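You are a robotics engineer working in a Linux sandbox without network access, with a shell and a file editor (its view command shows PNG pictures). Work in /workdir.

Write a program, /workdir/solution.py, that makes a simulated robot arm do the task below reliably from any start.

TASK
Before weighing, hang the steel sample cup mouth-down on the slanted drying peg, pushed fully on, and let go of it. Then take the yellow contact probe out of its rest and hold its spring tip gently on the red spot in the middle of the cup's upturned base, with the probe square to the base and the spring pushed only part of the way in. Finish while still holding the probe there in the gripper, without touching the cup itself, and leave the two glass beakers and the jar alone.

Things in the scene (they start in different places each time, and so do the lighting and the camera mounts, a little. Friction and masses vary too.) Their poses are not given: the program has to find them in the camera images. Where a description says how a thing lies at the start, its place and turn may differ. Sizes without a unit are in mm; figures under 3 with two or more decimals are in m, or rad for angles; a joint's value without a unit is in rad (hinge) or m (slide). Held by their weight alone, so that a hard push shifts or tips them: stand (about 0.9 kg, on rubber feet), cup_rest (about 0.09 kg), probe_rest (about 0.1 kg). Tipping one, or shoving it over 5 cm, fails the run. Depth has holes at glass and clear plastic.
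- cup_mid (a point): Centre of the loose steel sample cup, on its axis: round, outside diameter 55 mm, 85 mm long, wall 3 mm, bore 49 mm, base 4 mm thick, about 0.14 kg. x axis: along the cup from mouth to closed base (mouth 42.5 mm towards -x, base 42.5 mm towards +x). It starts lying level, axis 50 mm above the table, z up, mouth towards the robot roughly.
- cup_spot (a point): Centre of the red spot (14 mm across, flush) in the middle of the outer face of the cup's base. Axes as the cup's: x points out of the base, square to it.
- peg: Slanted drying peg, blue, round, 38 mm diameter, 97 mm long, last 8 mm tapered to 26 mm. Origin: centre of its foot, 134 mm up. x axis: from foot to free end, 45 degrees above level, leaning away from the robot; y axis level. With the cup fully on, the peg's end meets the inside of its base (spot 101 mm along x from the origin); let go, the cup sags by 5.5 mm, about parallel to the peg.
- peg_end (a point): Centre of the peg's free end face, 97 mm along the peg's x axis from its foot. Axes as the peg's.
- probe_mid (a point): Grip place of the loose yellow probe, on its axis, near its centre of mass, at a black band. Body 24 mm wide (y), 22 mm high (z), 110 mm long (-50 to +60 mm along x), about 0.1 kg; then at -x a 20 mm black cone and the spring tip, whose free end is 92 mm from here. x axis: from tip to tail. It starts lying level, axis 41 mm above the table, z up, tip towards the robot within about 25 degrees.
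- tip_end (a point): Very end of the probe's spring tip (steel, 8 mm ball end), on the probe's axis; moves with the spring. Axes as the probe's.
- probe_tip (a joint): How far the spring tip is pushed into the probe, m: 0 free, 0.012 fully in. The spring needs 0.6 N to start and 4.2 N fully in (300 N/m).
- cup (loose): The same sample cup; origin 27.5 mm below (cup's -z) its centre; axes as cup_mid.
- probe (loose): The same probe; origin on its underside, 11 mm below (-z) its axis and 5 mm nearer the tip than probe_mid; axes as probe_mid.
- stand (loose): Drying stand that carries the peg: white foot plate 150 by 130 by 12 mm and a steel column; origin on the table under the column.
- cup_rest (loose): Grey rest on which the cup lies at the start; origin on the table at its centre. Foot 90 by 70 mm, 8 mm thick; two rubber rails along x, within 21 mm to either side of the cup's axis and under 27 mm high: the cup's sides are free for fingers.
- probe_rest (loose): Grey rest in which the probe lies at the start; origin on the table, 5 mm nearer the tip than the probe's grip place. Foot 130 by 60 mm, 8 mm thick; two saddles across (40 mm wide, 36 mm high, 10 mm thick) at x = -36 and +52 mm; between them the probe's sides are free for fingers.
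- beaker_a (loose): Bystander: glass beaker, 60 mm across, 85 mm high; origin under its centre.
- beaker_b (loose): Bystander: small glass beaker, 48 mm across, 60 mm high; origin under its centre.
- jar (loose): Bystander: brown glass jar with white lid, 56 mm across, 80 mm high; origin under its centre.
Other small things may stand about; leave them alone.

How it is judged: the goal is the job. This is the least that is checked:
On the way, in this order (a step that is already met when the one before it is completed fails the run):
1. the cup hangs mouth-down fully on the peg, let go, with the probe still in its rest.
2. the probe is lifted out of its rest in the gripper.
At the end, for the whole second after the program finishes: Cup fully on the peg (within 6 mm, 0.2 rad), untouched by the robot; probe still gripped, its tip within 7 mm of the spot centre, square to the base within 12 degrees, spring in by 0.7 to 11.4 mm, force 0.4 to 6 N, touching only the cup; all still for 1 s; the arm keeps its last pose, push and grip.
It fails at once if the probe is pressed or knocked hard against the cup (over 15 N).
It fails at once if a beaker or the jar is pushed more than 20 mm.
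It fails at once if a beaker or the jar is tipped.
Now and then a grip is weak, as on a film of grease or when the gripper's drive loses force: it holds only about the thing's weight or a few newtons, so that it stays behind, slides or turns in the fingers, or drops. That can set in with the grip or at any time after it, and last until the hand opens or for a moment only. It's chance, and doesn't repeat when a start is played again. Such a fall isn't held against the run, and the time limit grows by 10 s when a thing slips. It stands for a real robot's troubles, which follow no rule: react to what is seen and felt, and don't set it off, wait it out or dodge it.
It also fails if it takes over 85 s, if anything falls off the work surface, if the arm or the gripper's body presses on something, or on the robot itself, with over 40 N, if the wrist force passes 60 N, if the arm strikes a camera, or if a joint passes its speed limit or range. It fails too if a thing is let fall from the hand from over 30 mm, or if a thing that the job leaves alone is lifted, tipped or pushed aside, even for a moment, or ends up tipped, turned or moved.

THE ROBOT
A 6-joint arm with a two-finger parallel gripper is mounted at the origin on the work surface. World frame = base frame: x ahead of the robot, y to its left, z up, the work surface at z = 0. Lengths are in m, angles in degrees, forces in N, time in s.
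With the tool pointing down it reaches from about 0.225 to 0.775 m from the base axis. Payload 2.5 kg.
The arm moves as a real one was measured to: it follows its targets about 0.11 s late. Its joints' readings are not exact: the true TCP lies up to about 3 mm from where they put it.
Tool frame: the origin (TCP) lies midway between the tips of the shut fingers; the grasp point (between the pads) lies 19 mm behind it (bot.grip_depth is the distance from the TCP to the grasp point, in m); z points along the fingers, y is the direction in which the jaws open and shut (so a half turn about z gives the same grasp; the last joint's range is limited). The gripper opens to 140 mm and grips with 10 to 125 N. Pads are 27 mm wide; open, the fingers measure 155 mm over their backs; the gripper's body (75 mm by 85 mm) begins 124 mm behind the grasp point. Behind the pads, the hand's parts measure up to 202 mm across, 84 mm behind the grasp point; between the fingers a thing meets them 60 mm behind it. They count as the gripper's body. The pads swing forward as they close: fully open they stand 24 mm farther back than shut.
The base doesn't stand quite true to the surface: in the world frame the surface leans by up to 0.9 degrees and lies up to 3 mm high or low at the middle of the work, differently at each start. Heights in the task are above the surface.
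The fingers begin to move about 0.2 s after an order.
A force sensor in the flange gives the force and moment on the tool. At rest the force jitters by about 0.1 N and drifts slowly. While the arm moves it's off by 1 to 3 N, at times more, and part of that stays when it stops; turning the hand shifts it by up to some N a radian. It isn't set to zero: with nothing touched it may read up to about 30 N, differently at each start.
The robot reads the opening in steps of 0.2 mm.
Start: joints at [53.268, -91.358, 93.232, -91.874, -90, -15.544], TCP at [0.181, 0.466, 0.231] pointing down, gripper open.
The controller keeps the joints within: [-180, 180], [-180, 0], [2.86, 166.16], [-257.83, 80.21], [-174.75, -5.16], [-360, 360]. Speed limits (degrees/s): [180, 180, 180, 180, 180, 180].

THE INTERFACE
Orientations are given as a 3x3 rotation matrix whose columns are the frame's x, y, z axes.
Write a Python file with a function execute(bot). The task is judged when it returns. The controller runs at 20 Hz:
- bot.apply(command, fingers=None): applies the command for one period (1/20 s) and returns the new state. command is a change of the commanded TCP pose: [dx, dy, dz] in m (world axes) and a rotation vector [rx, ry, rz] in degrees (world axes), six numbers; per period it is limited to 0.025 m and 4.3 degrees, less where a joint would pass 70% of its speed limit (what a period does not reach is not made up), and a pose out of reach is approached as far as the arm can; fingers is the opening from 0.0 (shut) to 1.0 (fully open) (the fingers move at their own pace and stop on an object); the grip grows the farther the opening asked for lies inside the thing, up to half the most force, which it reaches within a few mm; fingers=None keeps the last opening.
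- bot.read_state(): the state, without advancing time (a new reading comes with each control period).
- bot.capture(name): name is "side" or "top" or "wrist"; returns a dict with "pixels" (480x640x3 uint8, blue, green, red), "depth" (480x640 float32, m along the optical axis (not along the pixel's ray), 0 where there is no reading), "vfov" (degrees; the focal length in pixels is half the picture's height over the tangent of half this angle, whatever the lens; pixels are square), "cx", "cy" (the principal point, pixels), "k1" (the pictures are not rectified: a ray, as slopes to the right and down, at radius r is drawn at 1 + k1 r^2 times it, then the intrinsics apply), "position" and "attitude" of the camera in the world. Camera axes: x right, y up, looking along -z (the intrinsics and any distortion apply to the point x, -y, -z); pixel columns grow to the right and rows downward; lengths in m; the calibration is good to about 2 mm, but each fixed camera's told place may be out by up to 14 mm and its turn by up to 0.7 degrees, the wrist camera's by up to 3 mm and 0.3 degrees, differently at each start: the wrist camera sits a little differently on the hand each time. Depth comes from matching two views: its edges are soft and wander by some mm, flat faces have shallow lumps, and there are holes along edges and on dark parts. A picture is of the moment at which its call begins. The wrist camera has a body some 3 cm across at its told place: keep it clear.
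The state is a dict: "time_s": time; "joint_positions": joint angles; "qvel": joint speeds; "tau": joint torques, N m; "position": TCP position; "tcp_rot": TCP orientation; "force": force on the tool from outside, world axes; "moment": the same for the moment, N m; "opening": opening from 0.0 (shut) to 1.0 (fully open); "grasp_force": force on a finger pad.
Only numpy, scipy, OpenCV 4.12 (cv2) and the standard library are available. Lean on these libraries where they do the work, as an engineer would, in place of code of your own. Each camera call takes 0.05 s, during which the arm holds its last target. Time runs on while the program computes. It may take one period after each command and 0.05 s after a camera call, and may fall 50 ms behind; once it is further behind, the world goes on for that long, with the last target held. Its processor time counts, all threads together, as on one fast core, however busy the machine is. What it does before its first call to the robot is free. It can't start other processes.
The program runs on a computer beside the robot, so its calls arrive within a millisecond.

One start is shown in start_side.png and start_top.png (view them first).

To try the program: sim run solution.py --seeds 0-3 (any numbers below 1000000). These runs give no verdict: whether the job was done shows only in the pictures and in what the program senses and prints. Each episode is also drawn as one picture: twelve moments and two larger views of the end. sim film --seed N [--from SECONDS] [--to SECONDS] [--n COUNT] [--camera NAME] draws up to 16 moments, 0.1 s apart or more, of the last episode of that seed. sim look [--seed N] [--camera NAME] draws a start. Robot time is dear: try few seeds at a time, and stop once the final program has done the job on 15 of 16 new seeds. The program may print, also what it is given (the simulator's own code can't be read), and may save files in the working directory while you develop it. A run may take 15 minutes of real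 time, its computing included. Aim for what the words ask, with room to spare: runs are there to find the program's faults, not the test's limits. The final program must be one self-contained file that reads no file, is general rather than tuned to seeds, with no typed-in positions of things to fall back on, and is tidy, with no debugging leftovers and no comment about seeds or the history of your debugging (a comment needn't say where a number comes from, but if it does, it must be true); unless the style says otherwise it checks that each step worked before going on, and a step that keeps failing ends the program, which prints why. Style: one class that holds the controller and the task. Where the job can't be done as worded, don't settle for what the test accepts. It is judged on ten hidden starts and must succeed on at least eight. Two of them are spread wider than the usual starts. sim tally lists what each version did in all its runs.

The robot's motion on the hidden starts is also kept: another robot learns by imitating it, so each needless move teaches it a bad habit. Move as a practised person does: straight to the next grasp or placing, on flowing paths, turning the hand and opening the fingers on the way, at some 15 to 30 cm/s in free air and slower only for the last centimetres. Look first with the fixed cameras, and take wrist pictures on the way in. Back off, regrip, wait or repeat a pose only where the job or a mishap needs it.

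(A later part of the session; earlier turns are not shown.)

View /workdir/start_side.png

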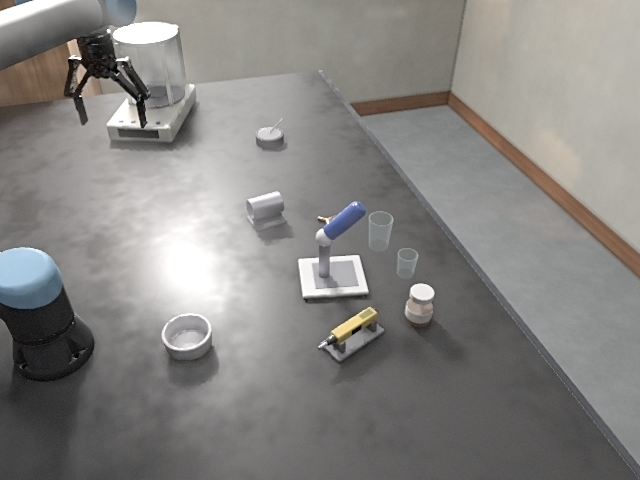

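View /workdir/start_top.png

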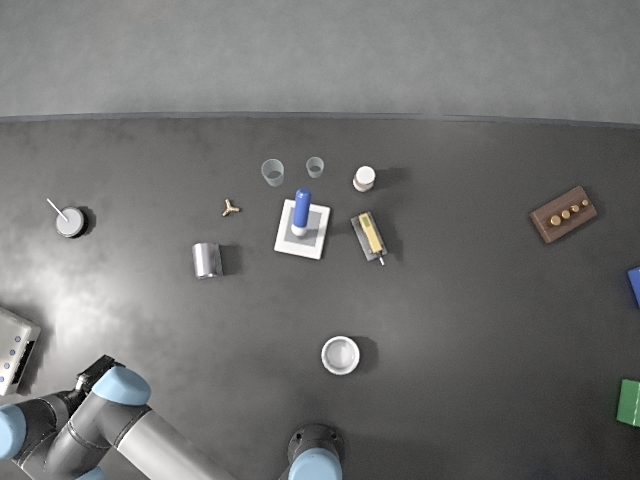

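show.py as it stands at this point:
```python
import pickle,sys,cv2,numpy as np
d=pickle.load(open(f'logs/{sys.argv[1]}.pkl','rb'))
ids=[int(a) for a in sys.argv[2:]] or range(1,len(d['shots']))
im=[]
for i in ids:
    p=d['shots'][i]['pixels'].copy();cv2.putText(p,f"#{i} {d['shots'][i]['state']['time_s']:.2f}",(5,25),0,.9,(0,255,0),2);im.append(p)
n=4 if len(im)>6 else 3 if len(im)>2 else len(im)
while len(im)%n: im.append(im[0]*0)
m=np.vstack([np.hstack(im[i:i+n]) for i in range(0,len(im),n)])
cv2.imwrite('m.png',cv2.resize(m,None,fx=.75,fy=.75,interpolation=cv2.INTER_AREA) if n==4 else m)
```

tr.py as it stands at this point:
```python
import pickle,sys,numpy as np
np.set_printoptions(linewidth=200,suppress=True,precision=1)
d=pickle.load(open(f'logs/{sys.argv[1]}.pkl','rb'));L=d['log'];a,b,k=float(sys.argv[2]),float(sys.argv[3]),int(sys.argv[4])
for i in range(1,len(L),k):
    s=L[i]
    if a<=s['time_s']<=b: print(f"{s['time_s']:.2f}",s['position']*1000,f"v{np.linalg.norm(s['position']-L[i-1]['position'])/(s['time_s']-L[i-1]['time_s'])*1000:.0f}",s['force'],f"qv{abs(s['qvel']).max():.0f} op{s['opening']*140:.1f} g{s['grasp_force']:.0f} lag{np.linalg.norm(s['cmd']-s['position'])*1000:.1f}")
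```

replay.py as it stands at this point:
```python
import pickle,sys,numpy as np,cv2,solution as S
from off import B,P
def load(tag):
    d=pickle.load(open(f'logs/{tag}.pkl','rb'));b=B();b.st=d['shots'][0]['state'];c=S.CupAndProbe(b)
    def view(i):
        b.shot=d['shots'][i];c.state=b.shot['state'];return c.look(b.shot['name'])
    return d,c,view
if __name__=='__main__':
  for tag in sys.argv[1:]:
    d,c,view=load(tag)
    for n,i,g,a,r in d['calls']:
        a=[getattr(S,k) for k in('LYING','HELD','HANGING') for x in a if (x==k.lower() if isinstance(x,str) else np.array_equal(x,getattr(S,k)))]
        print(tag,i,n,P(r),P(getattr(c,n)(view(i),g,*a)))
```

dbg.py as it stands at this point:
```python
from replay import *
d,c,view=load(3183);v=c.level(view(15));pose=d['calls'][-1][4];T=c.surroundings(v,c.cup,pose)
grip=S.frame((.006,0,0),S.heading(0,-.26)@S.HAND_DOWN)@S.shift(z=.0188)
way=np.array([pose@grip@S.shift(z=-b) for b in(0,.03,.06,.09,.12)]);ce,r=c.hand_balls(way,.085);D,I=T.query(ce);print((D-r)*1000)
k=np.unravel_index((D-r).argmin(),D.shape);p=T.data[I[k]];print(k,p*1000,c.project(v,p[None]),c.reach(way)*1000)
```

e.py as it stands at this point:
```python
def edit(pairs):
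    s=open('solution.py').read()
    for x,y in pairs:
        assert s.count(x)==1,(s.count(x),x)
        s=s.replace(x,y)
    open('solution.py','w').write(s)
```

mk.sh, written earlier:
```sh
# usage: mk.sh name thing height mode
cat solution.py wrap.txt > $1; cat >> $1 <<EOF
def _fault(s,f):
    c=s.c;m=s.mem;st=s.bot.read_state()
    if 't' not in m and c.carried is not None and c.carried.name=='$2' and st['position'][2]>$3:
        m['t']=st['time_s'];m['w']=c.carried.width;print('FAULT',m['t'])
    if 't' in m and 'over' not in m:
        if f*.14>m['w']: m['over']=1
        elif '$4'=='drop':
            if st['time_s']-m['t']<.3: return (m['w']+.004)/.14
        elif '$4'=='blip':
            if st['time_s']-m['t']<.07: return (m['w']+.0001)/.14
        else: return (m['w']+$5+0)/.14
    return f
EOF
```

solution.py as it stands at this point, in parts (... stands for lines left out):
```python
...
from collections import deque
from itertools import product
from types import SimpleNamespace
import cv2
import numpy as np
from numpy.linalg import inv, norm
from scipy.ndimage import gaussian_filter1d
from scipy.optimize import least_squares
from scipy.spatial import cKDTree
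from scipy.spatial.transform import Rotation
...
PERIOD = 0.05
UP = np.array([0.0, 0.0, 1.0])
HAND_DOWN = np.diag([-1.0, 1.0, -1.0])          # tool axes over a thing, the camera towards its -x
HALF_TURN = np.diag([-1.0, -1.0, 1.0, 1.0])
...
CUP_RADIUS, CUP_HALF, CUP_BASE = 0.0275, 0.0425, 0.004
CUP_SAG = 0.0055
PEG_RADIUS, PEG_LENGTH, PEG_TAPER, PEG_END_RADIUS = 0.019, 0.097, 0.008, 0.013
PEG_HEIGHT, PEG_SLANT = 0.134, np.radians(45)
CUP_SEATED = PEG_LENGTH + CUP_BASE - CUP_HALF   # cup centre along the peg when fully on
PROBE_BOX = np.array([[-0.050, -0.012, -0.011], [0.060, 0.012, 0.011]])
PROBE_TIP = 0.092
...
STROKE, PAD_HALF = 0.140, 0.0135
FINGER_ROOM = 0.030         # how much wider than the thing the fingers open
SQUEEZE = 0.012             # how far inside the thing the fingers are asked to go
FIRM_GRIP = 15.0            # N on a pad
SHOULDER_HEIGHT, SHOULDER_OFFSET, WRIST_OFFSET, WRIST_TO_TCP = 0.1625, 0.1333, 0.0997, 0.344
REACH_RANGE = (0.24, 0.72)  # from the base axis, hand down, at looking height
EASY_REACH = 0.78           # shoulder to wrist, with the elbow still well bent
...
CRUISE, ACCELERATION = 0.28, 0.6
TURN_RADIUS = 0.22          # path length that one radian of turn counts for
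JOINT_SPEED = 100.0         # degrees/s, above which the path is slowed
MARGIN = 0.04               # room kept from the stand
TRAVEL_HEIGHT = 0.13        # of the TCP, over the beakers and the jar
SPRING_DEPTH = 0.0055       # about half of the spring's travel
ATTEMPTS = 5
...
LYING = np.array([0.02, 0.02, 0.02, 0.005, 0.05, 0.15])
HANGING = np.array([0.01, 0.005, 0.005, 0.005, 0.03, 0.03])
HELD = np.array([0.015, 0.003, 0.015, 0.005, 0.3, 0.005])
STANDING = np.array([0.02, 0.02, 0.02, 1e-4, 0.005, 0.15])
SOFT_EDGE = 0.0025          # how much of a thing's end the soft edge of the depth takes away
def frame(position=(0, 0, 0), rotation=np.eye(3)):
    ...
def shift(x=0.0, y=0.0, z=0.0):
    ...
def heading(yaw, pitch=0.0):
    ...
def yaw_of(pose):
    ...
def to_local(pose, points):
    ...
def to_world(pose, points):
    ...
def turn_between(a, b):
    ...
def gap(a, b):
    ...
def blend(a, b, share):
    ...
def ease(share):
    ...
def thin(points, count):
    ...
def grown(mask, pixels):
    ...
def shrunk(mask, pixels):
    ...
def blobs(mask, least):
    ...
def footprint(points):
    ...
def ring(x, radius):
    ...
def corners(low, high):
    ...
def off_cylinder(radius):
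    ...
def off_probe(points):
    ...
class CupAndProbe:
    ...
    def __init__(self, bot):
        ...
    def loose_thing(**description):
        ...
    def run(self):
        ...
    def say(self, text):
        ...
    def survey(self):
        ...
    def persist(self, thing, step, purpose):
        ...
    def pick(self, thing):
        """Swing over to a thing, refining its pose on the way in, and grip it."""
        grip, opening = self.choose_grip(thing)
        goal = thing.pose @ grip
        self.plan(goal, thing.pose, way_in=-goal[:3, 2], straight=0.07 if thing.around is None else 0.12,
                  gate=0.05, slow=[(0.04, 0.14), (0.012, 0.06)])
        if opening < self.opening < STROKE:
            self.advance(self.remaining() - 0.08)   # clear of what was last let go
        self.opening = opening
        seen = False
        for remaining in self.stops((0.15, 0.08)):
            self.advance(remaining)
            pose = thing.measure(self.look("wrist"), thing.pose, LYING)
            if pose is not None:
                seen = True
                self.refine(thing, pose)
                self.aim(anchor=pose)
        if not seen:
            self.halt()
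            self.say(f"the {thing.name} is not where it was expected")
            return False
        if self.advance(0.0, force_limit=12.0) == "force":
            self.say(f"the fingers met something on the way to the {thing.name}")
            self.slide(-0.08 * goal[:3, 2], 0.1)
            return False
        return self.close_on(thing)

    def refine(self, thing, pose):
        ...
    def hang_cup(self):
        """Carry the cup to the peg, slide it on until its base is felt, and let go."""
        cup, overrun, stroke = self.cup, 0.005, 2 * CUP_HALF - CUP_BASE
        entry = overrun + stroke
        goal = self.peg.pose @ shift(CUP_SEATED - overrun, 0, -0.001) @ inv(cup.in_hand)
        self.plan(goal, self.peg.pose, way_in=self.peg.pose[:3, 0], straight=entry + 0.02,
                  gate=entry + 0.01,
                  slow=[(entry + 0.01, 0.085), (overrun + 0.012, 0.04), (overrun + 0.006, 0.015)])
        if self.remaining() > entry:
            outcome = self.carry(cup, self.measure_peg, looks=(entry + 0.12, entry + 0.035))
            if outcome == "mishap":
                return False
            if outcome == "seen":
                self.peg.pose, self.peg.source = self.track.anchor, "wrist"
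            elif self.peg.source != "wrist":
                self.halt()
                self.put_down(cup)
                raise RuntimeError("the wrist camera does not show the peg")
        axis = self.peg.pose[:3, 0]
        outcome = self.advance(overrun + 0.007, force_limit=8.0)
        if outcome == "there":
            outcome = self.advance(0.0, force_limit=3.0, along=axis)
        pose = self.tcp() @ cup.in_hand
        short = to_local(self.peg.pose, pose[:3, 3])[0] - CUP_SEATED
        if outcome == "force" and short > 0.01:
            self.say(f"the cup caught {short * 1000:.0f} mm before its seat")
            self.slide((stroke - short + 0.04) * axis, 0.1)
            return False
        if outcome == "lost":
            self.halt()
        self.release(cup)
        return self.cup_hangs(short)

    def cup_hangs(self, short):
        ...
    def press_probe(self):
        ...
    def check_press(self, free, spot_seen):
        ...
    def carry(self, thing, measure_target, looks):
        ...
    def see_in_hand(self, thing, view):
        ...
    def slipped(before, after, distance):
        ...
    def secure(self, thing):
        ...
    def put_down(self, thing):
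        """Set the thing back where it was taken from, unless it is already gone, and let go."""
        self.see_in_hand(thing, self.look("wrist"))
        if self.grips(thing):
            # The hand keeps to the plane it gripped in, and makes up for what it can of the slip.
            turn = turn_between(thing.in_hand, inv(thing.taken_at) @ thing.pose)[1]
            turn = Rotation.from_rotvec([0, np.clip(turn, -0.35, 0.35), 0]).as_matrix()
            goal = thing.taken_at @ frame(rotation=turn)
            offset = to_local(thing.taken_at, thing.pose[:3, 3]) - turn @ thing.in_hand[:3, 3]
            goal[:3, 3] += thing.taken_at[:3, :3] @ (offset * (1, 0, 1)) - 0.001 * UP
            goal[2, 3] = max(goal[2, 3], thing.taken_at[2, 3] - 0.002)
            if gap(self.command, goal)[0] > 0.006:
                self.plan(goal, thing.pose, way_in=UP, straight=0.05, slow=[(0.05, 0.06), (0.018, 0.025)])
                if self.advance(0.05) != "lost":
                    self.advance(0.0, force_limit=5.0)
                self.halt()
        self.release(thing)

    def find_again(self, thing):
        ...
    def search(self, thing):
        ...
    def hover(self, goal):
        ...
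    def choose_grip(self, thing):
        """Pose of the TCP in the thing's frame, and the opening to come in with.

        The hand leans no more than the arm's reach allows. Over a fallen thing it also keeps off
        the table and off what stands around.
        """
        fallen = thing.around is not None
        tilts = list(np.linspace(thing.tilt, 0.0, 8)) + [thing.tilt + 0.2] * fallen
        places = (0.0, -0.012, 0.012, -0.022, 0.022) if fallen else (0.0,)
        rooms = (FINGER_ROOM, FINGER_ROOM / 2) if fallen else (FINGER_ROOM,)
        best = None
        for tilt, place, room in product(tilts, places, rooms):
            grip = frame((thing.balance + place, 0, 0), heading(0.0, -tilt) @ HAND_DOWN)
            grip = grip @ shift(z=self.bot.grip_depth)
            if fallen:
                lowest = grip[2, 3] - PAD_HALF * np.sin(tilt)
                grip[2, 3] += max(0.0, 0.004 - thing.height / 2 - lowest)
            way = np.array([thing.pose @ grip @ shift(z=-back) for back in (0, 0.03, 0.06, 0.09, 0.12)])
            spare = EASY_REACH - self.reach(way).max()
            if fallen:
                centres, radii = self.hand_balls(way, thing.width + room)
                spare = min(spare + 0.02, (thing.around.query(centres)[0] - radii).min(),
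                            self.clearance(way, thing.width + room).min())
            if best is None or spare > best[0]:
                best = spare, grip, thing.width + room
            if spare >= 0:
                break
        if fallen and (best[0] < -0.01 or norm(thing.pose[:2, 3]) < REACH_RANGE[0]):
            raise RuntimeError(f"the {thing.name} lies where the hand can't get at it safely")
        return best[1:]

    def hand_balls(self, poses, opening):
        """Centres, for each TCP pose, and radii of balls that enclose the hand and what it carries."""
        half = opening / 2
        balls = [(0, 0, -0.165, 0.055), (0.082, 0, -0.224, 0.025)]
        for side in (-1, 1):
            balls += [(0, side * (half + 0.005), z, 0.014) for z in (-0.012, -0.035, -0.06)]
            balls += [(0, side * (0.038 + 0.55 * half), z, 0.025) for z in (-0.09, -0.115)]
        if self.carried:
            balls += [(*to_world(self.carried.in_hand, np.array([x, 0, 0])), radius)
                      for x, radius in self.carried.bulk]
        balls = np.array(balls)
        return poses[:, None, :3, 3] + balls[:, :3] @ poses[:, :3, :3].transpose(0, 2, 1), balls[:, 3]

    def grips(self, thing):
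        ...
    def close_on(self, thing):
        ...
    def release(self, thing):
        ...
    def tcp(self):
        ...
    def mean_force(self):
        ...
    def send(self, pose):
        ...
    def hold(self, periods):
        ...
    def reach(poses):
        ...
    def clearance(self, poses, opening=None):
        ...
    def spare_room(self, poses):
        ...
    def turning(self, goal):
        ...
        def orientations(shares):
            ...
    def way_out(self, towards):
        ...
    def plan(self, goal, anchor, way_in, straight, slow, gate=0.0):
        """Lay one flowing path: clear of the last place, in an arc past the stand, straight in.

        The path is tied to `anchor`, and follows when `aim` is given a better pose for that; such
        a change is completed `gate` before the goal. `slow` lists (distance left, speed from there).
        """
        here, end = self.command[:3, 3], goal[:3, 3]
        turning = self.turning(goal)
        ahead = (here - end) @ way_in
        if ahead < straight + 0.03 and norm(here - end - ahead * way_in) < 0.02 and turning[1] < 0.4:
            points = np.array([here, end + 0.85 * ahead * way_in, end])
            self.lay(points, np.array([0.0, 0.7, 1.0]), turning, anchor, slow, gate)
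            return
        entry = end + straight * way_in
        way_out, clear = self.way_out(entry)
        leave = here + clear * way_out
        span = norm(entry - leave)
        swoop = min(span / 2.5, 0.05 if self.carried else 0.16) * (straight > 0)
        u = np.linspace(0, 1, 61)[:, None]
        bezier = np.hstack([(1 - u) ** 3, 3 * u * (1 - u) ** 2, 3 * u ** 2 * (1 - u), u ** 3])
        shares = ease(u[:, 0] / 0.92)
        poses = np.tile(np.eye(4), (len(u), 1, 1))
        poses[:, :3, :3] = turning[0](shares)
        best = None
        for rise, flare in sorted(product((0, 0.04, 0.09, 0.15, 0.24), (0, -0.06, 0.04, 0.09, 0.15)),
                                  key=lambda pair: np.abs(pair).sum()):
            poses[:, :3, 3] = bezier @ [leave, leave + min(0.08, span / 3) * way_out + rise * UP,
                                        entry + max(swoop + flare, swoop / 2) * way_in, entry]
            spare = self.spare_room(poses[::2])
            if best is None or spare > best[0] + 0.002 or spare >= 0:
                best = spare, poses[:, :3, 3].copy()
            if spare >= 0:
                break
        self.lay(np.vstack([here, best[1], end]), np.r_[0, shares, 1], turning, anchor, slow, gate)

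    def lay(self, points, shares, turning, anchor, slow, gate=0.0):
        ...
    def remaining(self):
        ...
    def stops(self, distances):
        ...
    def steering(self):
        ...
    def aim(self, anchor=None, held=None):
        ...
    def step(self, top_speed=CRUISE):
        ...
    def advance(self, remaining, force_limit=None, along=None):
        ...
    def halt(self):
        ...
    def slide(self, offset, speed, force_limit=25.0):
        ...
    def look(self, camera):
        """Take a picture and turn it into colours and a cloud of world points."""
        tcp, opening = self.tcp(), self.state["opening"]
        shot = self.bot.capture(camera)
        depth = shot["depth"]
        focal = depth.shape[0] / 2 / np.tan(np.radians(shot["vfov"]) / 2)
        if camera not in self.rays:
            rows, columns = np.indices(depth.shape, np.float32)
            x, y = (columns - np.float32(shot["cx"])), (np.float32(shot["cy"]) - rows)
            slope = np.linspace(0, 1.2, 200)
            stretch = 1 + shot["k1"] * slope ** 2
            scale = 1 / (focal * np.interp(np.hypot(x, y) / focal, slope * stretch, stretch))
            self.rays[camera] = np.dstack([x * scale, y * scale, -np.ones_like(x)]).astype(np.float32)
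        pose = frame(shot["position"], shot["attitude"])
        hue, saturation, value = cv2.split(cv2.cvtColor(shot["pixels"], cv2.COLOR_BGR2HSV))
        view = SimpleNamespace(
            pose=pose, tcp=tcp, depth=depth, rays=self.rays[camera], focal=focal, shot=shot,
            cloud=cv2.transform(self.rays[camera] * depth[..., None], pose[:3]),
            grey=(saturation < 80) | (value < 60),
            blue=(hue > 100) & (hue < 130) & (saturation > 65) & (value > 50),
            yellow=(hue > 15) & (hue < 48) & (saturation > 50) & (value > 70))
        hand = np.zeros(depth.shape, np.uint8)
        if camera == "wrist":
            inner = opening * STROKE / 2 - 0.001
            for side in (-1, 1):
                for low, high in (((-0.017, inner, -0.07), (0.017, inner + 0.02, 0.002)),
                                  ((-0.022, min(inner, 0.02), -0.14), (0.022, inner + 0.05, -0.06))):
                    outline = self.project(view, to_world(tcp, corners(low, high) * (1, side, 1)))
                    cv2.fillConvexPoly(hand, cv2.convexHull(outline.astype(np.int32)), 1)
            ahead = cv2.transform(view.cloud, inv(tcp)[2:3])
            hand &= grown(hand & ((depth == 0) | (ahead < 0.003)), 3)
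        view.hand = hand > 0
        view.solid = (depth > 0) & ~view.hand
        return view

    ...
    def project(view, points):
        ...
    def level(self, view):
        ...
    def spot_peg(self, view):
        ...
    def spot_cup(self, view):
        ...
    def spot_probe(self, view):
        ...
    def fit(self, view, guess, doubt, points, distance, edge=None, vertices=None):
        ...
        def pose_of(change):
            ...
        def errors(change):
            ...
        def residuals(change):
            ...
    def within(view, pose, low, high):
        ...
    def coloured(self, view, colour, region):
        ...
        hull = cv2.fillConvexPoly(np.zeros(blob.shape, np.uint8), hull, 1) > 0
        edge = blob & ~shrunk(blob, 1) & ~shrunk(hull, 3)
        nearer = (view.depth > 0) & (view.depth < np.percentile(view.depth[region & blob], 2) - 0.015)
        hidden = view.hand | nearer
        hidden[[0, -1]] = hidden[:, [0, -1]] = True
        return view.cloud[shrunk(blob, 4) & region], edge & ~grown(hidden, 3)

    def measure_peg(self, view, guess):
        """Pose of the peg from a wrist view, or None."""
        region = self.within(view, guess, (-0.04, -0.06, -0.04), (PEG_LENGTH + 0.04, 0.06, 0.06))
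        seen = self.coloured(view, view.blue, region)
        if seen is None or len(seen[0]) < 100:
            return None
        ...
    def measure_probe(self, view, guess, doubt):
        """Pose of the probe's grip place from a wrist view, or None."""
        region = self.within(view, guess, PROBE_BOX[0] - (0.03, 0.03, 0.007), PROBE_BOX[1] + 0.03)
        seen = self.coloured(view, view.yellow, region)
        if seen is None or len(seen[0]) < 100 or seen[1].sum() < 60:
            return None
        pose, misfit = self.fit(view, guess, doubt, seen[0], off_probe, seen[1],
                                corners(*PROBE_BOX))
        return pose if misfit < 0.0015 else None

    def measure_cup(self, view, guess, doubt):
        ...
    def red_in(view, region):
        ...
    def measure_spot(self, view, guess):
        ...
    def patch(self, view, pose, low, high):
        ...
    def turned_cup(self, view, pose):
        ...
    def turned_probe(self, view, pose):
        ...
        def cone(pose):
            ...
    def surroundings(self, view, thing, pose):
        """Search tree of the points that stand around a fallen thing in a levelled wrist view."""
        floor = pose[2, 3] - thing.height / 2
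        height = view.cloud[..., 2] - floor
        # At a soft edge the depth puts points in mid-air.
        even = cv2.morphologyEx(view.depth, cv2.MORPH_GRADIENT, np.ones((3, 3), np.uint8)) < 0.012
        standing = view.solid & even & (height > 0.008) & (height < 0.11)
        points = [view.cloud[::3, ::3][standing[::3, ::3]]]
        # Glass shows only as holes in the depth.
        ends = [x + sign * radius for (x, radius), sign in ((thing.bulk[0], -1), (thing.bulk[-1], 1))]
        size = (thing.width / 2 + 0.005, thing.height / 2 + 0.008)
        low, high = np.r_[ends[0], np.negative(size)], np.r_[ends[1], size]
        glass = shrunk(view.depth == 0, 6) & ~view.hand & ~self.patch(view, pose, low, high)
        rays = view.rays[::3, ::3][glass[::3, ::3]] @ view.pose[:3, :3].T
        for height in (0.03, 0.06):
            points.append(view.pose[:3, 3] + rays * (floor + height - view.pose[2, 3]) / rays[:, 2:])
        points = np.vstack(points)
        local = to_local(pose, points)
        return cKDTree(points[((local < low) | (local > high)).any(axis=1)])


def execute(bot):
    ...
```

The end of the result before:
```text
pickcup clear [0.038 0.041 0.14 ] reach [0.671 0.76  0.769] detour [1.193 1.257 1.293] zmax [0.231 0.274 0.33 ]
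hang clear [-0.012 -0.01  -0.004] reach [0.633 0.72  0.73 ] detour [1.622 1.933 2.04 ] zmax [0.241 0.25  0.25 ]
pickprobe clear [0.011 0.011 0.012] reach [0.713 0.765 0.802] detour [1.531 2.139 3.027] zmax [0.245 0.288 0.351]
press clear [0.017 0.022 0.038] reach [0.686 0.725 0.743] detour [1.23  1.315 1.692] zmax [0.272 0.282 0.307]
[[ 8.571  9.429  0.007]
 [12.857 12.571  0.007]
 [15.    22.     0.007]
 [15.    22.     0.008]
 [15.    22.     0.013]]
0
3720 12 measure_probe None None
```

```bash
cd /workdir; bash mk.sh f1.py probe 0.0 weak -0.00002; sed -i "s/st\['position'\]\[2\]>0.0/st['position'][2]>0.2 and c.remaining()<0.012/" f1.py
cat solution.py wrap.txt > f2.py; cat >> f2.py <<'E'
_adv=CupAndProbe.advance;_once=[]
def _a(self,rem,force_limit=None,along=None):
    if self.carried is self.cup and force_limit==8.0 and not _once:
        _once.append(1);_adv(self,.035);self.halt();print('FAULT short');return "lost"
    return _adv(self,rem,force_limit,along)
CupAndProbe.advance=_a
E
sim run f1.py --seeds 14| grep -v "drawn\|measure_c\|peg"; sim run f2.py --seeds 15| grep -v "drawn\|measure_[ps]"
```

```text
seed 14: ran (34.6 s)
  peaks (forces smoothed over 0.04 s; joint_speed as a share of its limit): {'wrist_N': 36.76, 'joint_speed': 0.42}
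  printed:
      8.2 s  the cup hangs -0.3 mm from its seat
       10.45 #7 measure_probe  [ 448.7 -322.9   44.6  -46.2    0.4] [-0.8 -7.9  5.9 -0.9  0.4]
       10.75 #8 measure_probe  [ 448.9 -322.1   44.4  -45.1    0.4] [-0.4  0.8 -0.3  1.1 -0. ]
       12.30 #9 measure_probe  [ 449.4 -322.    66.3  -45.2    0.5] [ 0.6  0.3 -0.4 -0.1  0.2]
       14.45 #10 measure_probe  [738.8  -3.5 291.7   4.3  39.8] [ 0.4  0.4 -0.3  0.1 -0.1]
       14.45 #10 measure_spot  [690.4  43.8 206.4  10.5  45. ] [ 0.4 -0.5  0.1  0.   0. ]
       15.00 #11 measure_probe  [771.7  57.7 290.   10.6  44.8] [-0.1  0.2  0.   0.1 -0.1]
       15.00 #11 measure_spot  [690.4  43.9 207.   10.5  45. ] [0.5 0.2 0.4 0.  0. ]
    FAULT 15.2
       16.20 #12 measure_probe  [743.2  53.3 273.7  10.5  40.8] [-1.4 -0.5  9.3 -0.  -4.2]
       16.65 #13 measure_probe  None 
       16.65 #13 measure_probe  None 
       16.65 #13 measure_probe  None 
       16.65 #13 measure_probe  None 
       16.65 #13 measure_probe  None 
       16.65 #13 measure_probe  None 
     16.6 s  the probe is slipping
       17.40 #14 measure_probe  None 
       17.40 #14 measure_probe  None 
       17.40 #14 measure_probe  None 
       17.40 #14 measure_probe  None 
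       17.40 #14 measure_probe  None 
       17.40 #14 measure_probe  None 
       22.00 #15 measure_probe  None 
       25.65 #18 measure_probe  [788.5  77.7  15.9  26.7   0.3] [-0.7  0.2  4.8 -0.3  0.3]
     25.6 s  found the probe again, 525 mm from its last place
       26.40 #19 measure_probe  None 
       26.75 #20 measure_probe  None 
     27.2 s  the probe is not where it was expected
       27.20 #21 measure_probe  [789.6  79.6  15.4  25.4   0.2] [ 1.8  1.2 -0.6 -1.3 -0. ]
       27.20 #22 measure_probe  [789.6  79.6  15.3  25.1   0.2] [-0.  -0.  -0.1 -0.3 -0. ]
     27.6 s  the fingers met something on the way to the probe
       28.55 #23 measure_probe  None 
       30.30 #26 measure_probe  [789.   77.7  15.8  26.9   0.3] [0.1 0.6 4.8 2.8 0.3]
     30.3 s  found the probe again, 2 mm from its last place
       31.05 #27 measure_probe  None 
       31.40 #27 measure_probe  None 
     31.9 s  the probe is not where it was expected
       31.85 #27 measure_probe  [789.7  79.7  15.4  25.3   0.1] [ 1.5  1.4 -0.5 -1.7 -0.2]
       31.85 #27 measure_probe  [789.7  79.8  15.2  25.2   0.1] [ 0.   0.1 -0.1 -0.  -0. ]
     32.2 s  the fingers met something on the way to the probe
    Traceback (most recent call last):
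      File "/workdir/f1.py", line 1107, in execute
        try: c.run()
             ~~~~~^^
      File "/workdir/f1.py", line 200, in run
        self.persist(self.probe, self.press_probe, "hold the probe on the spot")
        ~~~~~~~~~~~~^^^^^^^^^^^^^^^^^^^^^^^^^^^^^^^^^^^^^^^^^^^^^^^^^^^^^^^^^^^^
      File "/workdir/f1.py", line 225, in persist
        raise RuntimeError(f"could not {purpose} in {ATTEMPTS} attempts")
    RuntimeError: could not hold the probe on the spot in 5 attempts
    
    log 3562
1 run
seed 15: ran (17.25 s)
  peaks (forces smoothed over 0.04 s; joint_speed as a share of its limit): {'wrist_N': 11.65, 'joint_speed': 0.48}
  printed:
       2.15 #1 measure_cup  [470.8 180.3  50.9 -22.1   0.2] [ 5.3 -7.8  1.9 -1.3  0.2]
       2.50 #2 measure_cup  [470.8 180.4  50.7 -22.6   0.1] [-0.1  0.1 -0.2 -0.5 -0.2]
       4.05 #3 measure_cup  [469.1 178.   72.7 -22.6   0.1] [-0.2 -2.7 -0.1 -0.   0.2]
       5.25 #4 measure_cup  [587.4  23.2 236.7 -17.6  30.4] [-0.2 -0.1 -0.  -0.  -0.1]
       5.75 #5 measure_cup  [634.4 -58.5 265.3 -15.7  43.6] [-0.   0.1 -0.  -0.   0. ]
    FAULT short
       7.45 #6 measure_cup  [561.9 -53.2 182.5 -15.9  36.6] [10.7  0.3  3.5 -0.5 -8.4]
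      7.5 s  the cup hangs 10.7 mm from its seat
       8.70 #7 measure_cup  [555.8 -50.7 172.4 -14.6  45.2] [-1.   1.   1.   1.4  0.2]
      8.7 s  the cup hangs -1.0 mm from its seat
     15.8 s  tip 1.0 mm from the spot's centre, 0.0 degrees off square, spring in 5.6 mm, force 2.4 N
     15.8 s  done
    log 3434
1 run
```

```bash
cd /workdir; python3 show.py 3562 12 13 14 15 18 19 20 21; python3 tr.py 3562 17.3 22 6; python3 tr.py 3562 25.5 28.2 2
```

View /workdir/m.png

```text
17.30 [781.5  59.9 276.1] v67 [ 7.7  6.  -2.6] qv13 op23.9 g0 lag3.0
17.65 [783.3  59.1 283.4] v53 [ 8.2  5.9 -3.7] qv12 op23.9 g0 lag3.8
17.95 [759.   31.6 297.4] v200 [ 7.8  5.9 -1.6] qv25 op23.9 g0 lag11.6
18.25 [712.5 -20.7 287.5] v242 [ 7.4  6.2 -2.7] qv20 op23.9 g0 lag13.4
18.55 [665.6 -73.3 267.7] v245 [ 7.9  5.7 -3.2] qv17 op23.9 g0 lag13.5
18.85 [ 619.2 -125.4  243. ] v248 [ 7.1  5.4 -2.6] qv20 op23.9 g0 lag13.6
19.15 [ 573.2 -177.   214.1] v251 [ 6.3  5.2 -1.8] qv22 op23.9 g0 lag13.8
19.45 [ 527.7 -228.   180.7] v256 [ 7.3  5.  -2.1] qv23 op23.9 g0 lag14.0
19.75 [ 483.4 -277.9  140.2] v265 [ 6.9  4.8 -2.7] qv22 op23.9 g0 lag14.6
20.05 [ 450.6 -314.3   92.6] v170 [ 6.3  5.1 -2.6] qv18 op23.9 g0 lag8.6
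20.35 [ 446.  -319.2   67.4] v61 [ 6.6  4.7 -2.4] qv8 op23.9 g0 lag3.3
20.65 [ 446.  -319.2   49.3] v60 [ 7.2  5.3 -2.9] qv8 op23.9 g0 lag3.3
20.95 [ 446.  -319.2   38.8] v25 [ 6.7  5.1 -3.1] qv3 op23.9 g0 lag1.4
21.25 [ 446.  -319.2   31.3] v25 [ 6.6  5.3 -2.4] qv3 op23.9 g0 lag1.4
21.55 [ 445.9 -319.2   25.5] v9 [ 6.8  4.9 -2.6] qv1 op23.9 g0 lag0.3
21.85 [ 446.  -319.2   25.1] v0 [ 7.   5.1 -2.3] qv0 op23.9 g0 lag0.0
25.50 [716.   68.3 272.7] v52 [ 6.6  6.2 -3.6] qv5 op99.9 g0 lag1.7
25.60 [716.5  69.  270.6] v16 [ 6.8  5.7 -3.1] qv2 op99.9 g0 lag0.6
25.75 [716.7  69.1 270. ] v2 [ 6.4  5.4 -2.6] qv1 op99.9 g0 lag0.0
25.85 [717.9  69.3 268.3] v31 [ 6.2  5.6 -1.7] qv3 op99.9 g0 lag2.4
25.95 [721.8  69.9 262.2] v87 [ 6.8  5.9 -1.7] qv9 op99.9 g0 lag5.6
26.05 [729.   71.1 251.4] v144 [ 6.   5.2 -2.4] qv17 op99.9 g0 lag9.0
26.15 [739.8  72.8 236. ] v203 [ 6.4  5.4 -1.8] qv29 op99.9 g0 lag12.3
26.25 [754.   75.1 216.4] v255 [ 7.5  5.7 -1.8] qv41 op99.9 g0 lag15.0
26.35 [769.4  77.6 194.3] v273 [ 7.6  5.9 -2.1] qv51 op99.9 g0 lag15.4
26.50 [787.8  80.7 162.2] v234 [ 7.4  5.8 -4.3] qv24 op77.7 g0 lag5.5
26.60 [794.8  81.7 146.6] v184 [ 8.6  7.4 -1.7] qv15 op54.9 g0 lag10.6
26.70 [797.3  81.6 124.9] v230 [ 7.7  5.2 -2.2] qv50 op53.9 g0 lag12.9
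26.85 [794.1  80.4  90.3] v222 [ 5.5  5.7 -4.5] qv29 op53.9 g0 lag5.3
26.95 [793.1  79.7  76.2] v146 [ 6.5  5.3 -3. ] qv26 op53.9 g0 lag8.5
27.05 [791.7  79.3  65.4] v86 [ 7.4  5.  -4. ] qv10 op53.9 g0 lag3.1
27.15 [791.6  79.1  62.7] v14 [ 7.2  5.3 -3. ] qv2 op53.9 g0 lag0.4
27.35 [791.7  79.1  62.3] v1 [ 7.3  5.3 -2.6] qv1 op53.9 g0 lag0.0
27.45 [791.9  79.4  60.5] v28 [ 8.   5.3 -1.3] qv6 op53.9 g0 lag2.3
27.55 [793.4  80.3  57.4] v32 [ 5.2 14.3 41.8] qv6 op53.9 g23 lag9.4
27.65 [793.   80.3  59.7] v27 [6.8 5.6 2. ] qv7 op53.9 g2 lag0.7
27.75 [792.8  80.   63.4] v51 [ 5.8  5.5 -3.1] qv12 op53.9 g0 lag4.0
27.85 [793.7  80.3  72. ] v94 [ 6.7  5.7 -2.8] qv17 op53.9 g0 lag5.4
27.95 [794.7  80.7  81.8] v99 [ 6.3  6.  -3.1] qv19 op53.9 g0 lag5.5
28.05 [795.7  81.1  91.8] v100 [ 7.5  5.  -2.3] qv20 op53.9 g0 lag5.5
28.15 [796.7  81.5 101.7] v100 [ 6.9  5.9 -3.1] qv22 op53.9 g0 lag5.5
```

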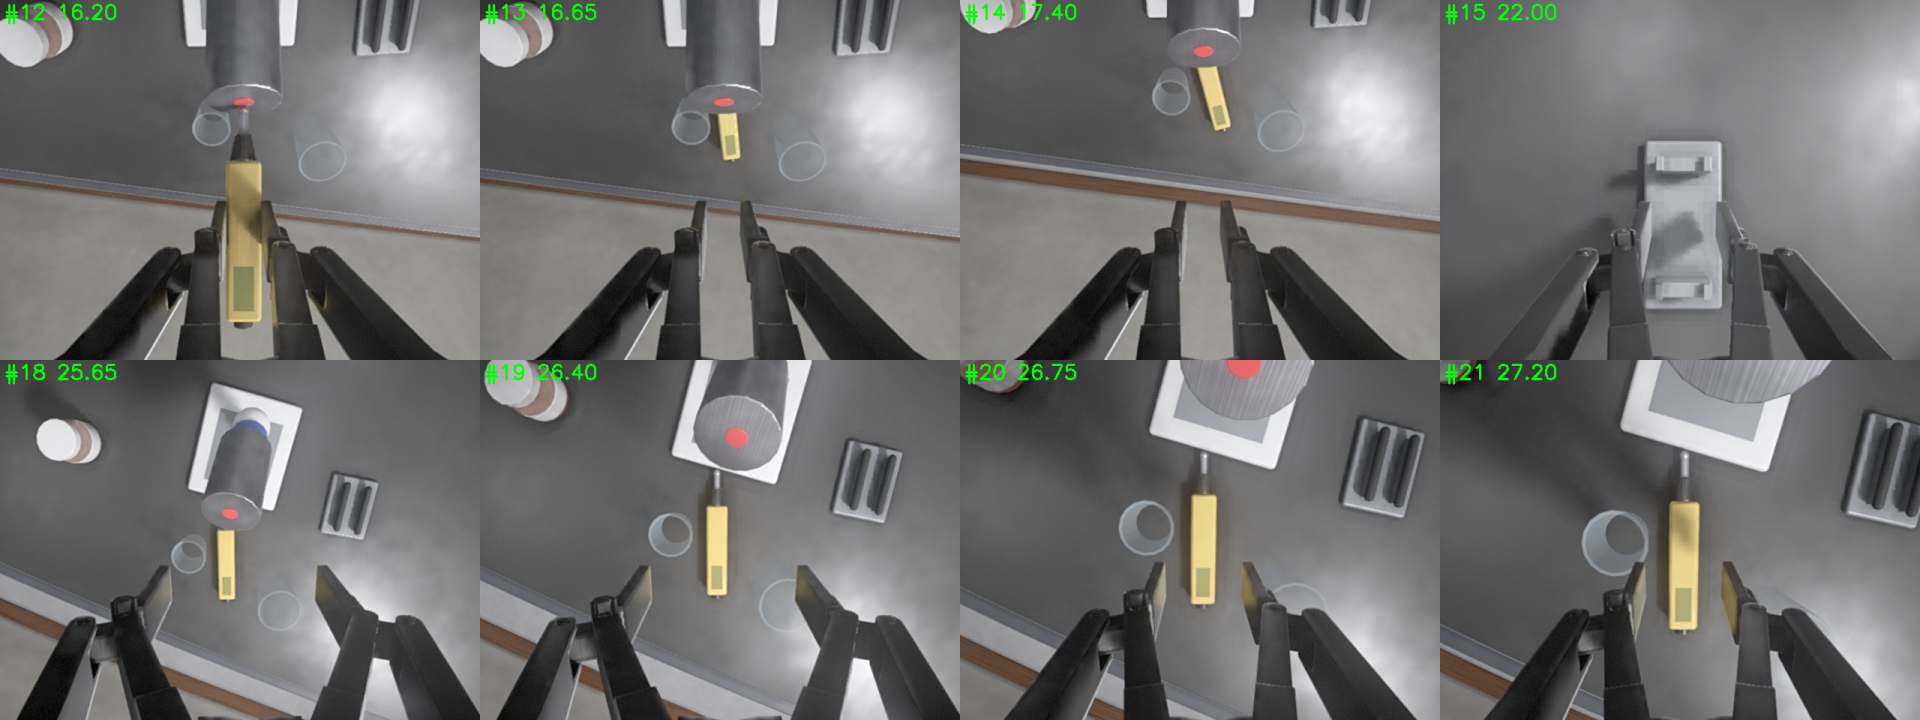

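```bash
cd /workdir; cat > dbg.py <<'E'
from replay import *
d,c,view=load(3562)
for i in (19,20):
    v=view(i);n,_,g,a,r=[x for x in d['calls'] if x[1]==i][0]
    reg=c.within(v,g,S.PROBE_BOX[0]-(.03,.03,.007),S.PROBE_BOX[1]+.03);s=c.coloured(v,v.yellow,reg);print(len(s[0]),s[1].sum())
    p,m=c.fit(v,g,S.LYING,s[0],S.off_probe,s[1],S.corners(*S.PROBE_BOX));print(P(g),P(p),m)
v=c.level(view(18));pose=[x for x in d['calls'] if x[1]==18][0][4];T=c.surroundings(v,c.probe,pose)
L=S.to_local(pose,T.data)*1000;im=np.zeros((600,600,3),np.uint8)
for x,y,z in L: cv2.circle(im,(int(300+2*y),int(300+2*x)),1,(255,int(z*3+40)%256,0))
cv2.rectangle(im,(276,200),(324,420),(0,255,255))
w=view(21);ok=(w.depth>0)&w.hand&(cv2.morphologyEx(w.depth,cv2.MORPH_GRADIENT,np.ones((3,3),np.uint8))<.005);H=S.to_local(w.tcp,w.cloud[ok])*1000;im2=im*0
for x,y,z in H: cv2.circle(im2,(int(300+3*y),int(550+3*z)),0,(255,255,255))
ce,r=c.hand_balls(np.eye(4)[None],.054)
for (x,y,z),q in zip(ce[0]*1000,r): cv2.circle(im2,(int(300+3*y),int(550+3*z)),int(q*3000),(0,0,255))
D=col=cv2.cvtColor(np.uint8(v.depth==0)*255,cv2.COLOR_GRAY2BGR);D[v.hand,2]=128
cv2.imwrite('m.png',np.hstack([im,im2,cv2.resize(D,(800,600))]))
E
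python3 dbg.py
```

View /workdir/m.png

```text
2495 363
[788.5  77.7  15.9  26.7   0.3] [789.8  78.   15.6  27.3  -0.2] 0.0024116255392431837
3911 443
[788.5  77.7  15.9  26.7   0.3] [789.6  78.5  15.3  26.5  -0.1] 0.0022287835843474075
```

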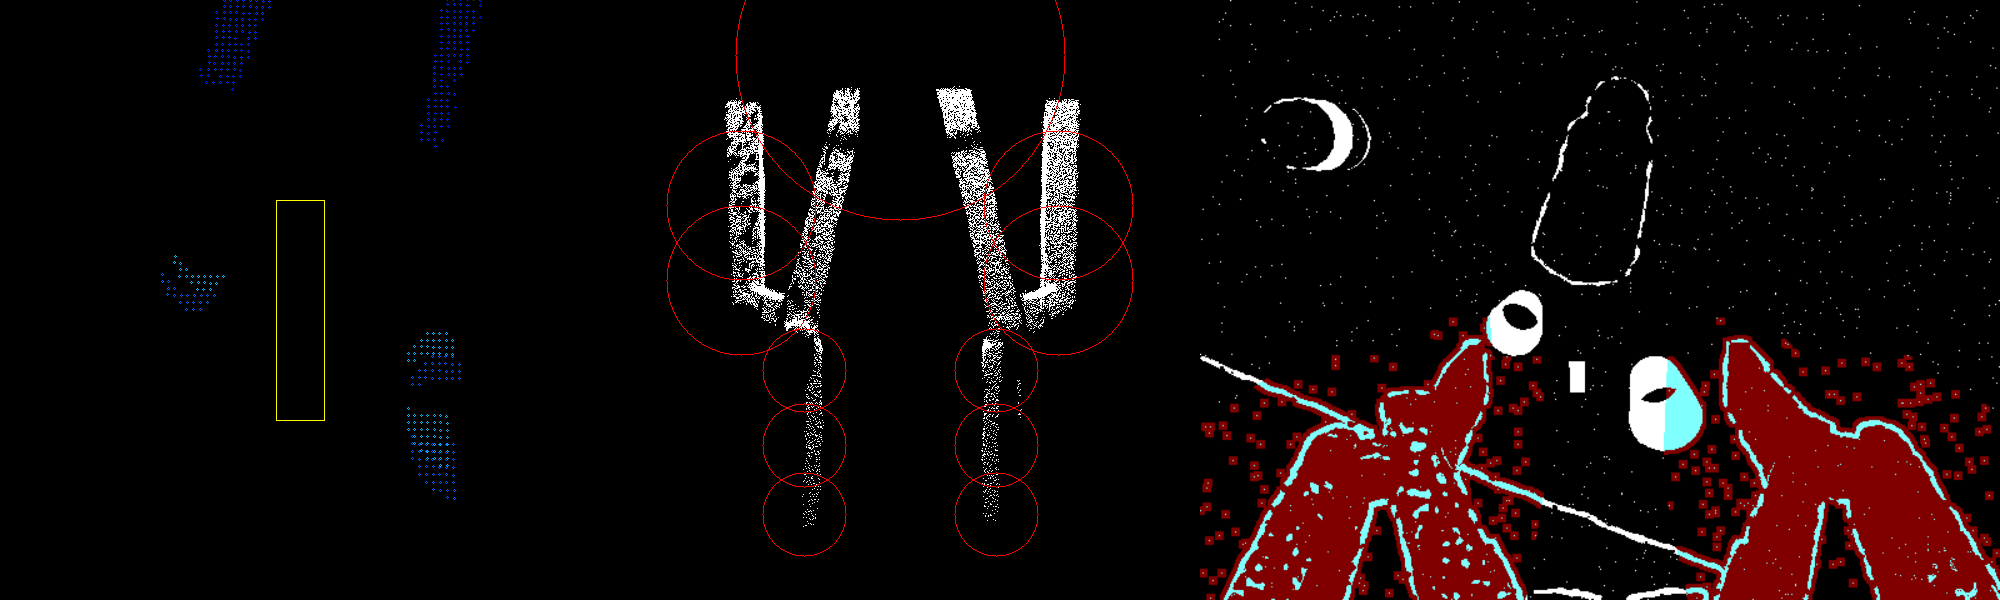

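```bash
cd /workdir; python3 - <<'EOF'
from e import edit
edit([('''        seen = self.coloured(view, view.yellow, region)
''','''        if (region & view.yellow).sum() < 300:
            return None
        # Its mirror image in the table is yellow too, but much fainter.
        blue, green, red = cv2.split(view.shot["pixels"])
        strength = cv2.subtract(cv2.min(green, red), blue)
        strong = strength > np.percentile(strength[region & view.yellow], 70) / 3
        seen = self.coloured(view, view.yellow & strong, region)
'''),
('''        glass = shrunk(view.depth == 0, 6) & ~view.hand & ~self.patch(view, pose, low, high)
''','''        glass = np.zeros(view.depth.shape, bool)
        for blob in blobs(grown(shrunk(view.depth == 0, 4), 4), 300):
            if (blob & ~view.hand & ~self.patch(view, pose, low, high)).sum() > 100:
                glass |= blob
'''),
('for height in (0.03, 0.06):','for height in (0.02, 0.04, 0.06, 0.08):'),
('''        for side in (-1, 1):
            balls += [(0, side * (half + 0.005), z, 0.014) for z in (-0.012, -0.035, -0.06)]
            balls += [(0, side * (0.038 + 0.55 * half), z, 0.025) for z in (-0.09, -0.115)]
''','''        for x, side in product((-0.007, 0.007), (-1, 1)):
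            balls += [(x, side * (half + 0.002), z, 0.008) for z in (-0.008, -0.025, -0.042, -0.06)]
            balls += [(x, side * (half + 0.02), z, 0.015) for z in (-0.087, -0.107, -0.127)]
'''),
('best[0] < -0.01 or','best[0] < -0.002 or'),
('''            if spare >= 0:
                break
        if fallen and''','''            if spare >= 0.005 * fallen:
                break
        if fallen and'''),
('''        self.plan(goal, thing.pose, way_in=-goal[:3, 2], straight=0.07 if thing.around is None else 0.12,
                  gate=0.05, slow=[(0.04, 0.14), (0.012, 0.06)])
        if opening < self.opening < STROKE:
            self.advance(self.remaining() - 0.08)   # clear of what was last let go
''','''        if thing.around is None:
            straight, slow = 0.07, [(0.04, 0.14), (0.012, 0.06)]
        else:
            straight, slow = 0.12, [(0.09, 0.07), (0.01, 0.025)]
        self.plan(goal, thing.pose, -goal[:3, 2], straight, slow, gate=straight - 0.02)
        if thing is self.probe and gap(self.command, self.cup.pose)[0] < 0.04:
            self.advance(self.remaining() - 0.07)   # the fingers are still around the cup
'''),
('''        for remaining in self.stops((0.15, 0.08)):''','''        for remaining in self.stops((straight + 0.08, straight + 0.01)):'''),
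('''        if self.advance(0.0, force_limit=12.0) == "force":
            self.say(f"the fingers met something on the way to the {thing.name}")
            self.slide(-0.08 * goal[:3, 2], 0.1)
            return False
''','''        if self.advance(0.0, force_limit=8.0) == "force":
            if self.remaining() > 0.005:
                self.say(f"the fingers met something on the way to the {thing.name}")
                self.slide(-0.08 * goal[:3, 2], 0.1)
                if thing.around is not None:
                    raise RuntimeError(f"the way to the {thing.name} is blocked")
                return False
            self.slide(0.003 * UP, 0.02)            # the fingertips are on the table
'''),
('''        self.see_in_hand(thing, self.look("wrist"))
        if self.grips(thing):
''','''        seen = self.see_in_hand(thing, self.look("wrist"))
        if seen or (self.grips(thing) and self.state["grasp_force"] > 0):
'''),
])
EOF
python3 replay.py 3562 3720 3368 3423 3829| grep probe | cut -c1-110; python3 - <<'E'
from replay import *
for tag,i,nm in((3562,18,'probe'),(3720,17,'probe'),(3183,15,'cup')):
    d,c,view=load(tag);th=getattr(c,nm);v=c.level(view(i));th.pose=[x for x in d['calls'] if x[1]==i][0][4];th.around=c.surroundings(v,th,th.pose)
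    pg=[x[4] for x in d['calls'] if x[0]=='measure_peg' and x[4] is not None];c.peg.pose=pg[-1];c.peg.radius=.033
    try: g,o=c.choose_grip(th);print(g[:3,3]*1000,np.degrees(np.arcsin(-g[0,2])),o)
    except RuntimeError as e: print(e)
E
python3 plantest.py
```

```text
3562 7 measure_probe [ 448.7 -322.9   44.6  -46.2    0.4] [ 449.  -322.9   44.7  -46.3    0.6]
3562 8 measure_probe [ 448.9 -322.1   44.4  -45.1    0.4] [ 449.3 -322.6   44.3  -45.2    0.5]
3562 9 measure_probe [ 449.4 -322.    66.3  -45.2    0.5] [ 449.5 -321.9   66.1  -45.1    0.5]
3562 10 measure_probe [738.8  -3.5 291.7   4.3  39.8] [738.9  -3.4 291.7   4.3  39.6]
3562 11 measure_probe [771.7  57.7 290.   10.6  44.8] [771.8  57.7 290.   10.6  44.9]
3562 12 measure_probe [743.2  53.3 273.7  10.5  40.8] [743.3  53.5 273.7  10.5  40.8]
3562 13 measure_probe None None
3562 13 measure_probe None None
3562 13 measure_probe None None
3562 13 measure_probe None None
3562 13 measure_probe None None
3562 13 measure_probe None None
3562 14 measure_probe None None
3562 14 measure_probe None None
3562 14 measure_probe None None
3562 14 measure_probe None None
3562 14 measure_probe None None
3562 14 measure_probe None None
3562 15 measure_probe None None
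3562 18 measure_probe [788.5  77.7  15.9  26.7   0.3] [788.1  78.5  15.9  26.    0.2]
3562 19 measure_probe None [790.3  79.3  15.6  26.5   0.1]
3562 20 measure_probe None [789.5  79.4  15.3  26.2   0.1]
3562 21 measure_probe [789.6  79.6  15.4  25.4   0.2] [789.8  79.9  15.3  25.9   0.1]
3562 22 measure_probe [789.6  79.6  15.3  25.1   0.2] [789.8  79.9  15.2  26.1   0. ]
3562 23 measure_probe None [789.6  78.8  15.4  26.1   0.1]
3562 26 measure_probe [789.   77.7  15.8  26.9   0.3] [788.1  78.5  15.9  26.1   0.4]
3562 27 measure_probe None None
3562 27 measure_probe None None
3562 27 measure_probe [789.7  79.7  15.4  25.3   0.1] None
3562 27 measure_probe [789.7  79.8  15.2  25.2   0.1] None
3720 7 measure_probe [ 475.7 -305.3   42.7  -19.4    0.3] [ 475.6 -305.4   42.7  -19.2    0.4]
3720 8 measure_probe [ 476.3 -304.6   42.8  -18.5   -0.2] [ 476.2 -304.7   42.7  -18.8   -0.3]
3720 9 measure_probe [ 476.3 -304.8   65.1  -18.5    0. ] [ 476.3 -304.7   65.1  -18.5   -0.1]
3720 12 measure_probe None None
3720 17 measure_probe [ 580.1 -123.2   14.7  -57.    -0.2] [ 580.5 -123.7   14.7  -56.9   -0.2]
3720 18 measure_probe [ 578.9 -121.8   13.7  -57.1   -0. ] [ 578.6 -122.1   13.8  -57.1   -0.1]
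3720 19 measure_probe [ 578.6 -121.6   13.6  -56.9   -0.1] [ 578.6 -121.8   13.6  -56.9   -0.2]
3720 20 measure_probe [ 583.  -129.1   34.4  -56.9    0.1] [ 582.8 -129.1   34.3  -56.9    0.1]
3720 21 measure_probe [702.6  68.6 275.3  -2.4  37.7] [702.5  68.9 275.4  -2.3  37.8]
3720 22 measure_probe [709.6 136.9 287.2   7.9  44.8] [709.6 137.1 287.2   7.9  45. ]
3720 23 measure_probe [687.1 137.5 266.    8.   45.1] [687.1 137.7 266.    8.1  45.1]
3368 7 measure_probe [610.2 281.8  44.8   8.    0.8] [610.2 282.3  44.7   8.1   0.6]
3368 8 measure_probe [609.9 282.   44.7   7.8   0.6] [610.2 282.2  44.8   7.7   0.6]
3368 9 measure_probe [610.7 280.5  60.6   7.8   6. ] [610.7 280.5  60.6   7.8   6.2]
3368 10 measure_probe [610.7 268.4  81.7   6.7  12.7] [610.6 268.4  82.    6.6  12.4]
3368 11 measure_probe [620.3 281.6  48.2   8.6   1.5] [619.7 281.5  48.2   9.2   1.5]
3368 12 measure_probe [620.2 281.4  48.2   8.9   1.4] [620.3 281.9  48.2   9.1   1.6]
3368 13 measure_probe [620.  279.5  70.1   8.9   0.9] [620.1 280.   69.8   8.9  -0.1]
3368 14 measure_probe [661.5  15.6 272.8  -6.5  37.9] [661.9  17.7 272.5  -6.7  38.2]
3368 15 measure_probe [657.5 -46.5 291.7  -9.2  44.6] [657.3 -46.6 291.9  -9.2  45.1]
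3368 16 measure_probe [633.6 -48.9 269.3  -9.2  45.7] [633.6 -49.2 269.3  -9.2  45.6]
3423 7 measure_probe [543.2 290.5  42.3  -9.5   1. ] [543.6 291.2  42.3  -9.4   1. ]
3423 8 measure_probe [543.8 290.9  42.3  -9.6   1. ] [543.8 291.   42.2  -9.6   1.1]
3423 9 measure_probe [544.4 290.3  64.3  -9.3   1. ] [544.4 290.   64.2  -9.5   1. ]
3423 10 measure_probe [732.4  78.7 267.7   1.   38.4] [732.5  77.5 267.6   0.9  37.9]
3423 11 measure_probe [768.5  16.  288.5   2.9  44.8] [768.7  14.8 288.5   2.7  44.7]
3423 12 measure_probe [747.4  10.2 266.8   2.9  45. ] [747.6  10.8 266.7   2.8  44.7]
3829 7 measure_probe [ 500.8 -180.9   46.3    3.5   -0.7] [ 500.8 -180.5   46.2    3.3   -0.7]
3829 8 measure_probe [ 500.9 -180.    46.2    3.6   -0.6] [ 501.  -180.    46.2    3.7   -0.5]
3829 9 measure_probe [ 501.3 -177.9   68.6    3.7   -0.4] [ 501.3 -178.1   68.5    3.6   -0.5]
3829 10 measure_probe [641.5   4.  269.2  -2.4  37.2] [641.5   4.2 269.2  -2.4  37.2]
3829 11 measure_probe [667.   62.4 290.6  -3.6  44.9] [667.   62.8 290.6  -3.6  44.9]
3829 12 measure_probe [646.2  66.5 270.8  -3.7  44.9] [646.3  67.  270.7  -3.7  44.9]
[21.   0.  -6.3] 3.142857142857143 0.039
[-7.   0.  -1.9] 22.0 0.054
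[  1.1   0.  -18.2] 14.999999999999998 0.08499999999999999
pickcup clear [0.037 0.041 0.143] reach [0.671 0.76  0.769] detour [1.192 1.257 1.26 ] zmax [0.231 0.273 0.306]
hang clear [-0.012 -0.01  -0.004] reach [0.633 0.72  0.73 ] detour [1.622 1.933 2.04 ] zmax [0.241 0.25  0.25 ]
pickprobe clear [0.01  0.011 0.012] reach [0.711 0.766 0.796] detour [1.533 2.139 2.676] zmax [0.245 0.289 0.311]
press clear [0.017 0.022 0.038] reach [0.686 0.725 0.732] detour [1.23  1.31  1.348] zmax [0.272 0.282 0.282]
[[ 8.571  9.429  0.01 ]
 [12.857 12.571  0.01 ]
 [15.    22.     0.011]
 [15.    22.     0.011]
 [15.    22.     0.016]]
```

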